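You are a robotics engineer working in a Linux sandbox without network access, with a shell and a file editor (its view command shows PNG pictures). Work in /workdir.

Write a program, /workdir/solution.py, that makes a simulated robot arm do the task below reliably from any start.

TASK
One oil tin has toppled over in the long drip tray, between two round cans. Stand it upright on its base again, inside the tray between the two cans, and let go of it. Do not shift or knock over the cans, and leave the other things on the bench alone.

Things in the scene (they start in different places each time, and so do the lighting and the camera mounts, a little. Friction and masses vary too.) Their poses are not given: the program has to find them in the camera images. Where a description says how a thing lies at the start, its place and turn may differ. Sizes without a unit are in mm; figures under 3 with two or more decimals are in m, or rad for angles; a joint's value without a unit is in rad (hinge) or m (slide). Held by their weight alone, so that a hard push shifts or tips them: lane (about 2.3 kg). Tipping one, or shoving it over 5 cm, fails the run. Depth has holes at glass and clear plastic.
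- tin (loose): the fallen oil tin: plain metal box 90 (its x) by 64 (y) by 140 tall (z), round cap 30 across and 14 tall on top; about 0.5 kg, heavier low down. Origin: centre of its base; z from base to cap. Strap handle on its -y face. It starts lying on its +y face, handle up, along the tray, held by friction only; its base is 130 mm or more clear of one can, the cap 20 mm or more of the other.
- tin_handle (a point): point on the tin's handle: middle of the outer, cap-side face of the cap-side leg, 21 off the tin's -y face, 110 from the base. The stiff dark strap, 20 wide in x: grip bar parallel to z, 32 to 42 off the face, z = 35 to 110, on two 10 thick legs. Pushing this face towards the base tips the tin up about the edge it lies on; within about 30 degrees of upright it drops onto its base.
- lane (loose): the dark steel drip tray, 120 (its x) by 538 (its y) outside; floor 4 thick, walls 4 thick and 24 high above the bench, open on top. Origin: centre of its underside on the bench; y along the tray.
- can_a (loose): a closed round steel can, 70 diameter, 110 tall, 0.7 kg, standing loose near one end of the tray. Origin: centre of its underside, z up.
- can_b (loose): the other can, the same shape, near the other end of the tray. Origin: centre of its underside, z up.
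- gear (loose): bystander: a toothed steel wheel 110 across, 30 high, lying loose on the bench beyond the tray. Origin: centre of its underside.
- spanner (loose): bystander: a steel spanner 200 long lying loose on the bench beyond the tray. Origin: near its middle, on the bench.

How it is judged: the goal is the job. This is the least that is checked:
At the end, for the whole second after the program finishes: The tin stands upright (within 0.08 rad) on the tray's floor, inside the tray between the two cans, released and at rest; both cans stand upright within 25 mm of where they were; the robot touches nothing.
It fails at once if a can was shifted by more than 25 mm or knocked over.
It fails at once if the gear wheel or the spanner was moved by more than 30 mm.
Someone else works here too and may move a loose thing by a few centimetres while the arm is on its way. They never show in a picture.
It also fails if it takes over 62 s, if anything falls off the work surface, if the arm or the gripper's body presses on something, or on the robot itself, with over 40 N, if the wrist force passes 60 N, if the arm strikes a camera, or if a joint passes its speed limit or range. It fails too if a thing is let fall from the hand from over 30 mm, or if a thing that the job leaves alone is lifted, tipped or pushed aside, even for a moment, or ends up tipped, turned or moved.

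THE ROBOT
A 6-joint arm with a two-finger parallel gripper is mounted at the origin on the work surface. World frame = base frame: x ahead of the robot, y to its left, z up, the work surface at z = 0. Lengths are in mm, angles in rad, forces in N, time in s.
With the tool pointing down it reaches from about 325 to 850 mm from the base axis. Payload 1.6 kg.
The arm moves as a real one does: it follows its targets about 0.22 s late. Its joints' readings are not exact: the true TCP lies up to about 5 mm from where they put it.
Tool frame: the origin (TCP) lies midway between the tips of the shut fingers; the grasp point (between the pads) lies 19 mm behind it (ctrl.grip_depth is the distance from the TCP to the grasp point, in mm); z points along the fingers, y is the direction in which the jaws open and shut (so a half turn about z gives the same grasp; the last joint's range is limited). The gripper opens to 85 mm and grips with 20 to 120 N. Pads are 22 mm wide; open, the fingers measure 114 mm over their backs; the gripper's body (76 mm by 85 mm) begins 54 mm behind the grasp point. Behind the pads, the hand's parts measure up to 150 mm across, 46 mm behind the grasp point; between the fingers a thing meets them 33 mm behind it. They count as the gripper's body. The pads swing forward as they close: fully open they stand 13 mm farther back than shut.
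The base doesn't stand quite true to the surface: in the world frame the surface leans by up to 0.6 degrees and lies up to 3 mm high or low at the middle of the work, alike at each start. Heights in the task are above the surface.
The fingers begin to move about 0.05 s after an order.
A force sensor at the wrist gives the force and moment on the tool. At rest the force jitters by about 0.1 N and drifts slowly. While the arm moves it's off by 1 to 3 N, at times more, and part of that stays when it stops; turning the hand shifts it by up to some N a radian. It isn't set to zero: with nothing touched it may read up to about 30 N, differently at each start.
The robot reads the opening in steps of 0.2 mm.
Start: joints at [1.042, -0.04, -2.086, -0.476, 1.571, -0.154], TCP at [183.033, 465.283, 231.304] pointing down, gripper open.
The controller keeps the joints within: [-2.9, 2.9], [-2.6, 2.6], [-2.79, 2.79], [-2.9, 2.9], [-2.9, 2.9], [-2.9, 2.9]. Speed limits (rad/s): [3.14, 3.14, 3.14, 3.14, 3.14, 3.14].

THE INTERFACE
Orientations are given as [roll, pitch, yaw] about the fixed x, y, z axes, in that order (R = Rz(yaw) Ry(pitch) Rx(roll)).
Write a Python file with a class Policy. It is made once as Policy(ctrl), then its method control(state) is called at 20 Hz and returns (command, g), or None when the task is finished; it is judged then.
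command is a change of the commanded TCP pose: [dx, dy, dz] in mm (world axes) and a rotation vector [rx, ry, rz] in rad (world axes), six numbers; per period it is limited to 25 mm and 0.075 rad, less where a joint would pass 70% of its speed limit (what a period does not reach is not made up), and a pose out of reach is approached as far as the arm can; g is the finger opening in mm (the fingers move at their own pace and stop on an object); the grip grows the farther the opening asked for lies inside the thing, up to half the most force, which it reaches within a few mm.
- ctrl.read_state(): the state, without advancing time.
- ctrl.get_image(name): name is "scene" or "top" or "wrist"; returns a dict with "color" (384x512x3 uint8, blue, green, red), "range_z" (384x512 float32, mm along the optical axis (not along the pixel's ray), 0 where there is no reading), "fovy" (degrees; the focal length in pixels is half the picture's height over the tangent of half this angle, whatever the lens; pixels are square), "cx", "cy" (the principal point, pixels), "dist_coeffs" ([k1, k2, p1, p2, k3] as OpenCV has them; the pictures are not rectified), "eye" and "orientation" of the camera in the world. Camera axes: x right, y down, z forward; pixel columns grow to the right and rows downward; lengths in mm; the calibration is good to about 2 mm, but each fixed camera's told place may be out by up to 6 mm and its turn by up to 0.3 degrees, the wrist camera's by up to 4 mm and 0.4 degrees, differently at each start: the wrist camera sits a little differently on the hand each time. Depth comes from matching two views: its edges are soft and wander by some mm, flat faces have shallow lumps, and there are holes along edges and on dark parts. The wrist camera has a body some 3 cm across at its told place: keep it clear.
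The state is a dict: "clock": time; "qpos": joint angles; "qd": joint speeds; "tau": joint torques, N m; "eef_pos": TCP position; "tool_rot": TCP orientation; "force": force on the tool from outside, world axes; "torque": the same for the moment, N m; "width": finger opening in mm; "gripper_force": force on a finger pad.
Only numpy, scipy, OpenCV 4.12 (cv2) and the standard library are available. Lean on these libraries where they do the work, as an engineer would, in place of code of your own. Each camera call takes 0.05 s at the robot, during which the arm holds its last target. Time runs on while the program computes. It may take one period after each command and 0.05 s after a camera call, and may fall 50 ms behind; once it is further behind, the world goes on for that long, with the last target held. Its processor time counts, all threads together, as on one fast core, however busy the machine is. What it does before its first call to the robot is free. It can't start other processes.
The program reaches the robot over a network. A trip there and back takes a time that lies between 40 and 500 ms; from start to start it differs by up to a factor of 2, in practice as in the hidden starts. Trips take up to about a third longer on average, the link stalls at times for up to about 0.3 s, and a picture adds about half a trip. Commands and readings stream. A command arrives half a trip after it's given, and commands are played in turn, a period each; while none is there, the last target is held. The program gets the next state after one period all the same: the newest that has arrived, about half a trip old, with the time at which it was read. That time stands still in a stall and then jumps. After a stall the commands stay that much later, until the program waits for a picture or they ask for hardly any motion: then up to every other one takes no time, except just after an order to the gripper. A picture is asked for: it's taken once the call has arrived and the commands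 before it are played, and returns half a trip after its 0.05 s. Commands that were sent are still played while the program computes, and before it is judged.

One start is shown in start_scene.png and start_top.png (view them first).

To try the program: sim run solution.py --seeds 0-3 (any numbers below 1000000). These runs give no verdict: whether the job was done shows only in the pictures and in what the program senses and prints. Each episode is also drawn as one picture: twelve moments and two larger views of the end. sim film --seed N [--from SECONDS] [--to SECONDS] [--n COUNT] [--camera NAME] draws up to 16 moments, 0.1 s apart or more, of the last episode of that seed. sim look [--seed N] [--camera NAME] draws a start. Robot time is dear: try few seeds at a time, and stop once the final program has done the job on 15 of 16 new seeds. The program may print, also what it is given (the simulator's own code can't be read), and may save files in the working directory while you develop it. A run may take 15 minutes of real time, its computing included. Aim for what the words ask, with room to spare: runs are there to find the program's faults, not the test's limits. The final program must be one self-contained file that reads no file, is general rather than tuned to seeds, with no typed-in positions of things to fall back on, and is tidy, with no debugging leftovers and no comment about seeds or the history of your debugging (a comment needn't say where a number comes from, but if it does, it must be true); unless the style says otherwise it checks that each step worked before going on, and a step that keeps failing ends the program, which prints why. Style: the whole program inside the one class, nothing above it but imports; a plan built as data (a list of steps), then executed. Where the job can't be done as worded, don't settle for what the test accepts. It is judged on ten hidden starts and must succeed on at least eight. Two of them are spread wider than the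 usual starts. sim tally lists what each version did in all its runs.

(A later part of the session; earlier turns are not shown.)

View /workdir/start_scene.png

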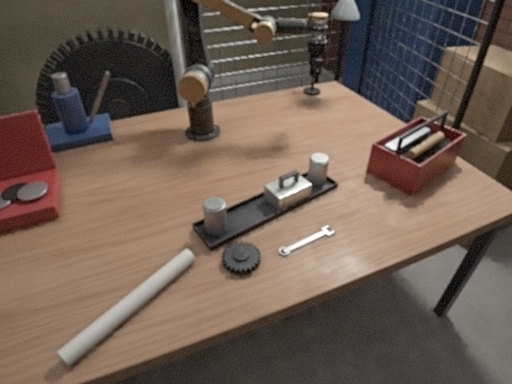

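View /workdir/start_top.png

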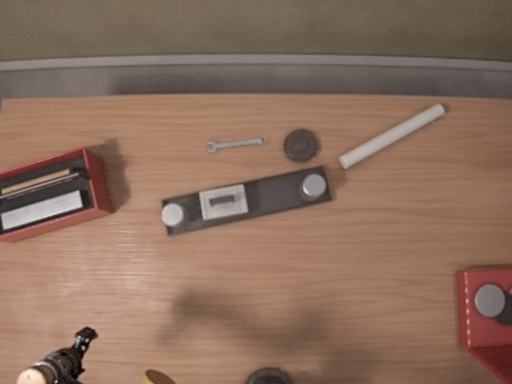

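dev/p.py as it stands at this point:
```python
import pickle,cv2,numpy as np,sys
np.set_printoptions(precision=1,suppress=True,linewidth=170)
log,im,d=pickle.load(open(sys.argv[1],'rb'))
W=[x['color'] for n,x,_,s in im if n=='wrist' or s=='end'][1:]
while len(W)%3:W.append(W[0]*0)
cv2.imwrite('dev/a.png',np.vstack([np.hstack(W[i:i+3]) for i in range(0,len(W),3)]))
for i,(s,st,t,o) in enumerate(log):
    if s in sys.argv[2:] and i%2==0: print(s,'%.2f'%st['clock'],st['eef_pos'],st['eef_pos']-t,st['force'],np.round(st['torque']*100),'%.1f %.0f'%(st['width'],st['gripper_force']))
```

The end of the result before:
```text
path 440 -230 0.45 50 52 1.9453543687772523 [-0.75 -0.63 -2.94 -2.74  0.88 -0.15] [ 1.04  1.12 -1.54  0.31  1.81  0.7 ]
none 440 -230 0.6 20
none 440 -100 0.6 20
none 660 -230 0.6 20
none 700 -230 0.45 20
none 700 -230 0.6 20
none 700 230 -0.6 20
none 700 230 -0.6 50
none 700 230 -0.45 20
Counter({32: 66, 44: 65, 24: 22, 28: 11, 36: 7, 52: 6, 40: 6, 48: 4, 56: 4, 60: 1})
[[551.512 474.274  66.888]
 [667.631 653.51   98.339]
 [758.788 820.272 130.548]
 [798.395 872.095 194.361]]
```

```bash
cd /workdir; cat solution.py dev/wrap.py > dev/inj1.py; cat >> dev/inj1.py <<'E'

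_B2=Policy
class Policy(_B2):
    LEANS=np.radians([26])
    n=0
    def survey(s):
        yield from super().survey()
        d=np.array([40,25])@s.axes(s.tin); s.tin[:2]+=d; s.tray[:2]+=d
    def hover(s):
        yield from super().hover()
        s.n+=1
        if s.n==1: s.tin[:2]-=30*s.axes(s.tin)[0]
E
cat solution.py dev/wrap.py > dev/inj2.py; cat >> dev/inj2.py <<'E'

_B2=Policy
class Policy(_B2):
    seen=set()
    def once(s,k):
        if k not in s.seen: s.seen.add(k); raise s.Fault('injected')
    def survey(s):
        yield from super().survey()
        d=np.array([-45,-25])@s.axes(s.tin); s.tin[:2]+=d; s.tray[:2]+=d
    def lift(s):
        yield from super().lift(); s.once('lift')
    def turn(s):
        for i,c in enumerate(super().turn()):
            yield c
            if i==35: s.once('turn')
    def set_down(s):
        yield from super().set_down(); s.once('down')
    def inspect(s):
        yield from super().inspect(); s.once('insp')
E
sim run dev/inj1.py --seeds 112; sim run dev/inj2.py --seeds 118
```

```text
seed 112: ran (33.11 s, 1.01 s of it while the program computed)
  peaks (forces smoothed over 0.04 s; joint_speed as a share of its limit): {'wrist_N': 7.33, 'joint_speed': 0.29}
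  printed:
    [0.0] calibrate
    [0.2] survey
    [0.3] hover
       lean 26 cans [ 492.08 -119.83  673.88  270.99] gaps [-196.6    10.43] clear 25
       tin [566.08  55.29] 1.155 floor -0.0 tray 1.113 off 9.2 hand [173.91  21.57] w 85.1
    [6.1] approach
       lean 26 cans [ 495.52 -117.48  684.86  256.92] gaps [-121.55   73.42] clear 80
       tin [565.86  54.39] 1.143 floor 0.5 tray 1.164 off 3.6 hand [58.91  0.87] w 85.1
    'approach' failed: the tin has moved by 29 mm; going on from 'hover'.
    [10.7] hover
       lean 26 cans [ 495.52 -117.48  684.86  256.92] gaps [-150.56   44.64] clear 53
       tin [566.42  55.11] 1.155 floor 0.1 tray 1.166 off 3.4 hand [130.94  -1.36] w 85.1
    [12.2] approach
       lean 26 cans [ 493.46 -119.41  680.19  258.76] gaps [-154.12   43.24] clear 52
       tin [566.19  54.89] 1.147 floor 0.3 tray 1.171 off 2.7 hand [88.29  0.59] w 85.1
    [14.4] grasp
       tin [566.38  54.99] 1.147 floor 0.4 tray 1.178 off 1.6 hand [87.84  0.13] w 18.9
    [16.7] lift
    [19.4] turn
    [23.1] align
       held off 1.4 twist 0.004 tilt 0.022 gap 8.3
    [23.8] set down
    [27.9] release
    [30.3] inspect
    Done: the tin stands upright in the tray.
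       fix [-2.84  0.7   0.19] /workdir/dev/run_39146_2770.pkl
seed 112 drawn, picture: /workdir/pics/film_7_112.png
1 run
seed 118: ran (52.38 s, 1.32 s of it while the program computed)
  peaks (forces smoothed over 0.04 s; joint_speed as a share of its limit): {'wrist_N': 52.7, 'joint_speed': 0.32}
  printed:
    [0.0] calibrate
    [0.2] survey
    [0.3] hover
       lean 44 cans [481.43   4.71 588.95 417.99] gaps [-102.09  100.95] clear 71
       tin [519.12 184.3 ] 1.264 floor -2.8 tray 1.318 off 0.7 hand [112.63 -23.34] w 85.1
    [5.8] approach
       lean 44 cans [481.39   6.22 586.04 407.71] gaps [-146.17   44.18] clear 30
       tin [518.7  183.54] 1.264 floor -2.5 tray 1.316 off 0.9 hand [88.85 -0.17] w 85.1
    [8.2] grasp
       tin [517.96 184.15] 1.248 floor -2.4 tray 1.320 off 0.2 hand [87.65  0.51] w 19.1
    [10.4] lift
    'lift' failed: injected; going on from 'hover'.
    [17.0] hover
       lean 40 cans [478.9    5.74 586.98 408.35] gaps [-146.59   45.53] clear 37
       tin [518.88 183.64] 1.260 floor -2.8 tray 1.311 off 0.6 hand [152.47  -0.8 ] w 85.1
    [18.4] approach
       lean 44 cans [478.38   5.72 586.53 409.64] gaps [-146.79   46.86] clear 32
       tin [520.13 181.44] 1.280 floor -2.5 tray 1.318 off -0.1 hand [89.74  0.07] w 85.1
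    [20.5] grasp
       tin [520.09 181.56] 1.272 floor -2.4 tray 1.314 off 0.1 hand [87.89  0.63] w 19.1
    [22.8] lift
    [25.3] turn
    'turn' failed: injected; going on from 'turn'.
    [28.3] turn
    [30.3] align
       held off -3.0 twist -0.025 tilt 0.011 gap 15.0
       held off 1.3 twist -0.000 tilt -0.001 gap 15.7
    [32.1] set down
    'set down' failed: the arm does not come to rest at its target; going on from 'align'.
    [36.6] align
       held off 0.4 twist 0.001 tilt -0.027 gap 14.2
       held off 0.4 twist 0.003 tilt -0.031 gap 14.0
       held off 0.3 twist 0.005 tilt -0.031 gap 14.0
    'align' failed: the tin does not hang square over the tray; going on from 'align'.
    [39.6] align
       held off 0.2 twist 0.006 tilt -0.025 gap 13.8
       held off 0.2 twist 0.008 tilt -0.029 gap 14.0
       held off 0.2 twist 0.007 tilt -0.025 gap 14.2
    'align' failed: the tin does not hang square over the tray; going on from 'align'.
    [42.2] align
       held off 0.2 twist 0.005 tilt -0.021 gap 13.7
    [42.9] set down
    'set down' failed: the arm does not come to rest at its target; going on from 'align'.
    [47.3] align
       held off -0.8 twist 0.026 tilt -0.051 gap 13.1
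       held off -0.1 twist -0.011 tilt -0.038 gap 13.6
       held off -0.2 twist -0.040 tilt -0.044 gap 13.5
    Stopped: 'align' keeps failing: the tin does not hang square over the tray.
       fix [0.89 0.67 0.19] /workdir/dev/run_40231_4785.pkl
seed 118 drawn, picture: /workdir/pics/film_8_118.png
1 run
```

View /workdir/pics/film_8_118.png

```bash
cd /workdir; python3 dev/p.py dev/run_40231_4785.pkl >/dev/null; python3 - <<'E'
import pickle,numpy as np
np.set_printoptions(precision=2,suppress=True,linewidth=200)
log,im,d=pickle.load(open('dev/run_40231_4785.pkl','rb'))
for i,(s,st,t,o) in enumerate(log):
    if st['clock']>25 and i%6==0: print(s,'%.1f'%st['clock'],st['eef_pos'].round(1),(st['eef_pos']-t).round(1),st['force'].round(1),st['qpos'],st['tau'].round(1),'%.3f'%abs(st['qd']).max())
E
```

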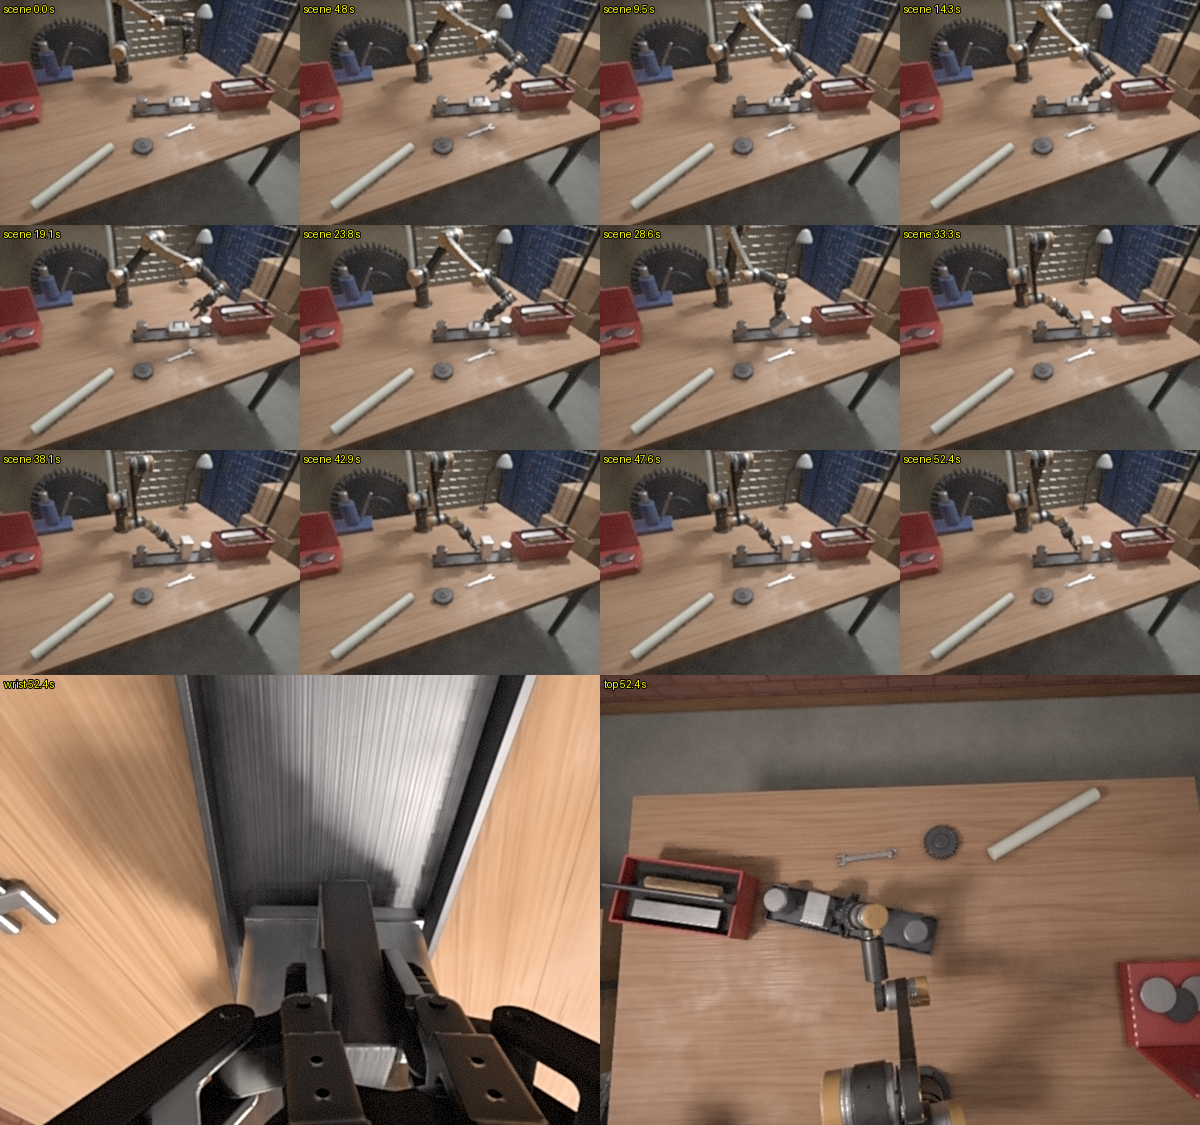

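```text
lift 25.2 [537.9 240.5  96.2] [ 6.2 26.5  0.1] [1.9 2.7 1. ] [ 0.48  0.66 -1.42  0.08  1.04  2.49] [ -1.7 -42.1  14.   -4.3  -1.3  -0.4] 0.273
turn 25.3 [536.9 234.8  96.1] [ 5.2 21.1 -1.4] [1.7 2.3 2.1] [ 0.47  0.65 -1.44  0.07  1.04  2.48] [ -1.7 -41.6  14.1  -4.2  -1.3  -0.3] 0.283
turn 25.8 [531.8 214.2  96. ] [-0.2 -0.6 -6.7] [1.8 2.  1.6] [ 0.45  0.61 -1.52  0.01  1.02  2.44] [ -1.3 -40.4  14.   -4.5  -1.3  -0.3] 0.040
turn 26.1 [531.7 213.7  97.8] [ -0.7  -2.8 -12. ] [1.5 2.1 1.9] [ 0.45  0.59 -1.54 -0.03  1.03  2.43] [ -1.5 -40.3  13.9  -4.5  -0.5  -0.3] 0.192
turn 26.4 [531.9 214.7 102.8] [ -1.1  -4.3 -14.2] [1.8 1.9 1.7] [ 0.43  0.55 -1.6  -0.11  1.07  2.38] [ -1.5 -39.2  14.   -4.8  -0.5  -0.3] 0.359
turn 26.7 [532.3 216.3 109.6] [ -1.5  -5.6 -12.5] [1.5 1.8 1.7] [ 0.41  0.5  -1.68 -0.24  1.15  2.32] [ -1.5 -37.6  14.1  -5.2  -0.3  -0.3] 0.473
turn 27.0 [532.9 218.5 116.4] [-1.8 -6.7 -7.6] [2.  1.8 1.8] [ 0.38  0.44 -1.77 -0.39  1.25  2.25] [ -1.5 -35.8  14.1  -5.6  -0.2  -0.3] 0.539
turn 27.3 [533.7 221.4 121.3] [-1.2 -4.4 -6.1] [1.1 1.5 1.5] [ 0.33  0.39 -1.87 -0.56  1.38  2.18] [ -1.5 -33.9  14.   -5.9   0.1  -0.3] 0.581
turn 27.6 [534.5 223.5 123.1] [-0.3 -2.3 -6.8] [1.2 1.1 1.8] [ 0.28  0.36 -1.97 -0.72  1.52  2.11] [ -0.8 -33.1  14.4  -6.2   0.3  -0.3] 0.312
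turn 27.9 [534.9 225.3 127.6] [ 0.1 -0.5 -2.3] [1.9 1.3 2. ] [ 0.27  0.35 -1.98 -0.75  1.55  2.1 ] [ -1.4 -32.5  13.8  -5.7   0.5  -0.3] 0.033
turn 28.2 [534.8 225.7 129.6] [-0.  -0.2 -0.3] [1.3 1.2 2.1] [ 0.27  0.35 -1.98 -0.75  1.56  2.1 ] [ -1.4 -32.5  15.1  -4.3   0.5  -0.3] 0.008
turn 28.5 [534.6 225.6 129.5] [-0.4 -0.8 -0.1] [1.2 1.1 2.1] [ 0.27  0.35 -1.98 -0.75  1.56  2.1 ] [ -1.5 -32.5  16.2  -4.4   0.5  -0.4] 0.002
turn 28.8 [535.  226.2 129.7] [-0.6 -2.3  1.7] [1.7 1.2 1.7] [ 0.27  0.34 -1.99 -0.77  1.58  2.09] [ -1.7 -32.3  13.5  -6.3   0.6  -0.3] 0.176
turn 29.1 [535.5 227.6 128.9] [-0.8 -3.6  5.7] [1.3 0.8 1.9] [ 0.24  0.34 -2.03 -0.85  1.65  2.07] [ -1.6 -24.1  13.3  -6.4   0.9  -0.3] 0.395
turn 29.4 [536.7 230.2 126.3] [-0.4 -4.1 11.6] [1.6 0.7 2.3] [ 0.19  0.36 -2.1  -1.    1.78  2.03] [ -1.6 -20.   12.4  -6.5   1.1  -0.3] 0.559
turn 29.7 [537.8 233.1 118.4] [ 0.1 -3.7 14.5] [2.1 0.6 1.9] [ 0.13  0.42 -2.17 -1.18  1.95  1.99] [ -1.5 -20.   11.1  -6.5   1.4  -0.3] 0.647
turn 30.0 [538.7 235.7 108.2] [ 0.6 -2.8 13.7] [1.8 0.9 1.9] [ 0.08  0.51 -2.22 -1.38  2.12  1.97] [ -1.3 -20.9   9.4  -6.6   1.8  -0.4] 0.611
turn 30.3 [539.2 237.4  98.7] [ 0.9 -1.7  8.2] [1.6 0.9 1.6] [ 0.04  0.61 -2.24 -1.53  2.25  1.96] [ -1.2 -22.2   7.7  -6.7   2.   -0.3] 0.442
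align 30.6 [539.  238.4  92.6] [ 0.6 -0.7  2.1] [1.6 0.8 1.1] [ 0.02  0.68 -2.25 -1.62  2.32  1.95] [ -1.1 -23.1   6.7  -6.6   2.2  -0.4] 0.145
align 31.3 [538.3 239.   90.4] [ 1.9 -0.7 -0.2] [1.4 0.5 1.4] [ 0.02  0.69 -2.25 -1.64  2.34  1.95] [ -1.4 -22.2   6.3  -6.5   2.1  -0.3] 0.001
align 31.6 [536.9 239.4  89.6] [ 1.8 -0.6 -1.1] [2.  0.5 2.6] [ 0.01  0.69 -2.25 -1.63  2.34  1.94] [ -1.2 -33.3   5.9  -4.2   2.1  -0.3] 0.108
set down 31.8 [535.2 239.9  90. ] [ 0.  -0.1 -0.5] [1.5 0.6 1.3] [ 0.01  0.68 -2.25 -1.62  2.35  1.92] [ -1.4 -33.1   6.3  -4.5   2.2  -0.3] 0.021
set down 32.5 [535.1 240.   90.5] [-0.1 -0.   4.7] [1.6 0.5 1.1] [ 0.01  0.68 -2.25 -1.62  2.35  1.92] [ -1.4 -31.5   6.5  -4.7   2.1  -0.3] 0.002
set down 32.7 [534.9 240.   89.5] [-0.2 -0.   9.1] [1.5 0.8 1.5] [ 0.01  0.69 -2.25 -1.62  2.35  1.92] [ -1.2 -21.6   9.5  -6.4   2.1  -0.3] 0.054
set down 33.1 [536.4 240.6  88.3] [1.3 0.6 8.4] [-6.6 -9.6 24.3] [ 0.01  0.7  -2.25 -1.64  2.36  1.92] [  1.5 -12.6   7.7  -2.1  -0.3  -0.5] 0.027
set down 33.4 [537.2 240.7  87.8] [2.1 0.7 7.9] [-10.2 -11.8  31. ] [ 0.01  0.71 -2.25 -1.65  2.37  1.92] [  2.  -10.2   7.1  -0.9  -1.2  -0.4] 0.034
set down 33.7 [537.4 240.8  87.7] [2.3 0.7 7.8] [-12.1 -13.3  33.6] [ 0.01  0.71 -2.25 -1.66  2.37  1.92] [ 2.4 -9.1  7.1 -0.5 -1.4 -0.4] 0.002
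set down 34.0 [537.4 240.7  87.7] [2.3 0.7 7.8] [-12.3 -13.4  34. ] [ 0.01  0.71 -2.25 -1.66  2.37  1.92] [ 2.4 -9.   7.1 -0.5 -1.4 -0.4] 0.001
set down 34.3 [537.4 240.7  87.7] [2.3 0.7 7.8] [-12.  -13.4  34.1] [ 0.01  0.71 -2.25 -1.66  2.37  1.92] [ 2.4 -9.   7.1 -0.5 -1.4 -0.4] 0.004
set down 34.5 [537.4 240.7  87.7] [2.3 0.7 7.8] [-12.3 -13.6  34.1] [ 0.01  0.71 -2.25 -1.66  2.37  1.92] [ 2.4 -9.   7.1 -0.4 -1.4 -0.4] 0.002
set down 34.8 [537.4 240.7  87.7] [2.3 0.7 7.8] [-11.9 -13.3  33.9] [ 0.01  0.71 -2.25 -1.66  2.37  1.92] [ 2.4 -9.   7.1 -0.4 -1.4 -0.4] 0.002
set down 35.1 [537.4 240.7  87.7] [2.3 0.7 7.8] [-12.1 -13.4  33.9] [ 0.01  0.71 -2.25 -1.66  2.37  1.92] [ 2.3 -9.   7.1 -0.5 -1.4 -0.4] 0.002
set down 35.3 [537.4 240.7  87.7] [2.3 0.7 7.1] [-12.  -13.6  34.2] [ 0.01  0.71 -2.25 -1.66  2.37  1.92] [ 2.4 -9.   7.1 -0.5 -1.4 -0.4] 0.003
set down 35.8 [537.4 240.7  87.7] [2.3 0.7 2. ] [-12.1 -13.6  33.9] [ 0.01  0.71 -2.25 -1.66  2.37  1.92] [ 2.4 -9.5  7.  -0.4 -1.4 -0.5] 0.003
set down 36.1 [537.1 240.7  87.8] [2.  0.7 1.9] [-5.7 -6.3 20.9] [ 0.01  0.71 -2.25 -1.64  2.37  1.92] [  2.3 -23.5   3.8  -1.2  -1.3  -0.4] 0.070
set down 36.4 [536.2 240.7  87.7] [1.1 0.7 1.9] [ 2.   1.2 11.4] [ 0.01  0.7  -2.25 -1.63  2.36  1.92] [  1.6 -27.    3.   -2.   -0.7  -0.3] 0.018
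align 36.6 [536.  240.6  87.7] [0.8 0.6 1.8] [ 3.6  1.9 11.6] [ 0.01  0.7  -2.25 -1.63  2.36  1.92] [  1.7 -26.6   2.3  -1.7  -0.9   0. ] 0.002
align 37.0 [536.  240.6  87.7] [0.8 0.6 1.8] [ 3.7  1.9 11.7] [ 0.01  0.7  -2.25 -1.63  2.36  1.92] [  1.7 -26.5   2.1  -1.7  -0.9   0.1] 0.001
align 37.6 [535.9 240.5  87.6] [0.4 0.9 2. ] [ 3.5  2.  13.2] [ 0.01  0.7  -2.25 -1.63  2.36  1.92] [  1.7 -26.1   1.8  -1.4  -1.2   0.3] 0.026
align 37.9 [535.7 240.   86.9] [0.1 0.4 1.4] [ 2.4  1.9 16.7] [ 0.02  0.69 -2.25 -1.61  2.34  1.92] [  1.6 -23.4   3.2  -0.7  -2.    0.3] 0.037
align 38.5 [535.6 239.6  86.6] [-0.2  0.5  1.5] [ 2.3  1.3 17.4] [ 0.02  0.68 -2.25 -1.61  2.33  1.92] [  1.8 -23.5   3.6  -0.7  -1.9   0.3] 0.007
align 38.8 [535.8 238.9  85.8] [ 0.  -0.2  0.7] [-0.3 -2.5 21.5] [ 0.02  0.67 -2.25 -1.59  2.31  1.93] [  3.4 -21.1   5.3  -0.2  -2.    0.2] 0.080
align 39.4 [535.9 238.8  85.6] [-0.  -0.1  0.6] [-0.3 -1.3 21.9] [ 0.03  0.67 -2.25 -1.58  2.3   1.93] [  2.8 -21.3   5.2  -0.1  -2.1   0.3] 0.002
align 39.7 [536.1 239.1  85.7] [-0.   0.5  1. ] [-1.1 -1.3 24.5] [ 0.03  0.66 -2.24 -1.58  2.29  1.93] [  2.5 -20.1   5.    0.3  -2.7   0.2] 0.080
align 39.9 [536.3 238.8  85.3] [0.1 0.3 0.6] [-1.5 -2.1 23.8] [ 0.04  0.65 -2.24 -1.57  2.27  1.93] [  2.7 -19.9   5.1   0.3  -2.4   0.3] 0.022
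align 40.5 [536.3 238.4  85. ] [0.1 0.3 0.5] [-1.7 -3.9 25.2] [ 0.04  0.65 -2.24 -1.56  2.26  1.94] [  4.3 -20.1   5.3   0.3  -2.2   0.2] 0.038
align 40.8 [536.4 238.   84.4] [ 0.1 -0.2  0. ] [-2.  -3.5 24.7] [ 0.04  0.64 -2.24 -1.55  2.24  1.94] [  3.5 -19.5   5.4   0.3  -2.2   0.3] 0.022
align 41.3 [536.3 238.   84.4] [-0.1  0.3  0.3] [-3.4 -3.6 25.7] [ 0.05  0.64 -2.24 -1.55  2.23  1.95] [  3.4 -19.5   5.4   0.3  -2.3   0.3] 0.016
align 41.6 [536.3 237.8  84. ] [-0.1  0.1 -0.1] [-3.  -4.5 25. ] [ 0.05  0.63 -2.24 -1.54  2.21  1.95] [  2.6 -18.9   5.8   0.1  -2.    0.1] 0.098
align 42.2 [536.3 237.9  84. ] [-0.3  0.6  0.2] [-2.3 -1.6 25.2] [ 0.05  0.63 -2.24 -1.53  2.21  1.96] [  2.4 -19.4   5.7   0.4  -2.6   0.3] 0.005
align 42.3 [536.3 237.5  83.7] [-0.2  0.2 -0.1] [-3.6 -3.5 25.1] [ 0.06  0.63 -2.24 -1.53  2.2   1.96] [  3.8 -20.    6.4   0.1  -2.3   0.3] 0.052
set down 43.1 [536.4 237.7  83.7] [-0.2  0.4  1.8] [-2.7 -1.1 24.9] [ 0.06  0.62 -2.24 -1.52  2.18  1.97] [  1.8 -19.5   5.9   0.2  -2.7   0.3] 0.001
set down 43.4 [536.5 237.7  83.7] [-0.   0.4  7.3] [-5.1 -2.6 28.1] [ 0.06  0.62 -2.24 -1.52  2.18  1.97] [ 0.7 -9.5  6.3 -0.9 -2.8  0.2] 0.045
set down 43.7 [538.5 236.8  82.3] [ 2.  -0.4  7.1] [-13.3 -16.2  46.5] [ 0.06  0.63 -2.23 -1.54  2.18  1.97] [ 3.5 -2.9  4.6  1.8 -2.4  0.1] 0.069
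set down 44.0 [539.9 236.   81.3] [ 3.4 -1.2  6.1] [-14.1 -19.6  51.1] [ 0.06  0.64 -2.23 -1.55  2.18  1.97] [ 4.7 -0.5  3.1  2.8 -2.3  0.1] 0.009
set down 44.3 [540.  236.   81.2] [ 3.5 -1.3  6.1] [-15.  -20.   52.4] [ 0.06  0.64 -2.23 -1.55  2.18  1.97] [ 4.8 -0.   3.2  2.9 -2.3  0.1] 0.001
set down 44.6 [540.  235.9  81.2] [ 3.5 -1.3  6.1] [-15.2 -20.3  52.4] [ 0.06  0.64 -2.23 -1.55  2.18  1.97] [ 4.8  0.1  3.1  2.9 -2.3  0.1] 0.002
set down 44.9 [540.  235.9  81.2] [ 3.5 -1.3  6.1] [-15.  -20.1  52.3] [ 0.06  0.64 -2.23 -1.55  2.18  1.97] [ 4.9 -0.   3.2  2.9 -2.3  0.1] 0.001
set down 45.2 [540.  235.9  81.2] [ 3.5 -1.3  6.1] [-15.2 -20.2  52.3] [ 0.06  0.64 -2.23 -1.55  2.18  1.97] [ 4.8  0.   3.2  2.9 -2.3  0.1] 0.002
set down 45.5 [540.  235.9  81.2] [ 3.5 -1.3  6.1] [-15.2 -20.1  52.5] [ 0.06  0.64 -2.23 -1.55  2.18  1.97] [ 4.8  0.   3.2  2.9 -2.3  0.1] 0.003
set down 45.8 [540.  235.9  81.2] [ 3.5 -1.3  6.1] [-15.2 -20.1  52.5] [ 0.06  0.64 -2.23 -1.55  2.18  1.97] [ 4.8  0.1  3.2  2.9 -2.3  0.1] 0.001
set down 46.1 [540.  235.9  81.2] [ 3.5 -1.3  5.9] [-15.1 -20.1  52.3] [ 0.06  0.64 -2.23 -1.55  2.18  1.97] [ 4.8  0.   3.2  2.9 -2.4  0.1] 0.002
set down 46.4 [540.  235.9  81.2] [ 3.5 -1.3  0.8] [-14.9 -20.3  52.3] [ 0.06  0.64 -2.23 -1.55  2.18  1.97] [ 4.8 -3.5  3.   3.3 -2.4  0.1] 0.002
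set down 46.7 [539.1 236.1  81.2] [ 2.5 -1.1  0.1] [-4.8 -4.8 30.1] [ 0.06  0.63 -2.23 -1.54  2.18  1.97] [  3.4 -17.3   1.6   1.   -2.3   0.1] 0.057
set down 47.0 [538.  236.2  81.1] [ 1.4 -1.  -0. ] [-0.6 -2.8 22.7] [ 0.06  0.63 -2.23 -1.53  2.18  1.97] [  3.  -20.4   1.9  -0.   -1.6   0.1] 0.007
align 47.3 [537.9 236.2  81.1] [ 1.3 -1.1 -0. ] [ 0.1 -2.5 21.6] [ 0.06  0.63 -2.23 -1.53  2.18  1.97] [  3.  -21.    1.9  -0.1  -1.7   0.1] 0.002
align 47.6 [537.9 236.2  81.1] [ 1.3 -1.1 -0. ] [ 0.1 -2.4 21.4] [ 0.06  0.63 -2.23 -1.53  2.18  1.97] [  3.  -21.1   1.9  -0.1  -1.6   0.1] 0.002
align 48.2 [537.8 236.2  81.1] [ 1.9 -0.5  0.5] [ 0.5 -2.2 21.3] [ 0.06  0.63 -2.23 -1.53  2.18  1.97] [  3.6 -21.3   1.7  -0.1  -1.6   0.3] 0.007
align 48.5 [536.6 236.9  81.2] [0.7 0.3 0.6] [ 1.7 -0.7 22.2] [ 0.07  0.62 -2.23 -1.52  2.14  1.99] [  2.8 -20.1   1.5   0.3  -2.    0.3] 0.162
align 49.1 [535.9 237.2  81.1] [0.2 0.8 0.7] [-0.2 -1.2 23.1] [ 0.08  0.61 -2.23 -1.51  2.12  2.  ] [  2.5 -19.9   2.1   0.2  -2.1   0.4] 0.002
align 49.4 [535.3 236.2  80.2] [-0.2  0.  -0. ] [-0.5 -3.  23.9] [ 0.08  0.6  -2.23 -1.5   2.11  2.  ] [  2.6 -19.9   5.    0.4  -1.6  -0.2] 0.150
align 49.7 [535.2 235.8  79.8] [-0.3 -0.3 -0.4] [ 1.8 -0.6 22.2] [ 0.09  0.59 -2.23 -1.47  2.09  2.  ] [  2.9 -19.5   4.7   0.4  -1.8  -0.3] 0.027
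align 50.2 [535.1 235.6  79.5] [ 0.3  0.  -0.2] [ 0.5 -3.9 23.6] [ 0.09  0.59 -2.23 -1.46  2.08  2.  ] [  3.7 -19.9   5.6   0.4  -1.3  -0.3] 0.111
```

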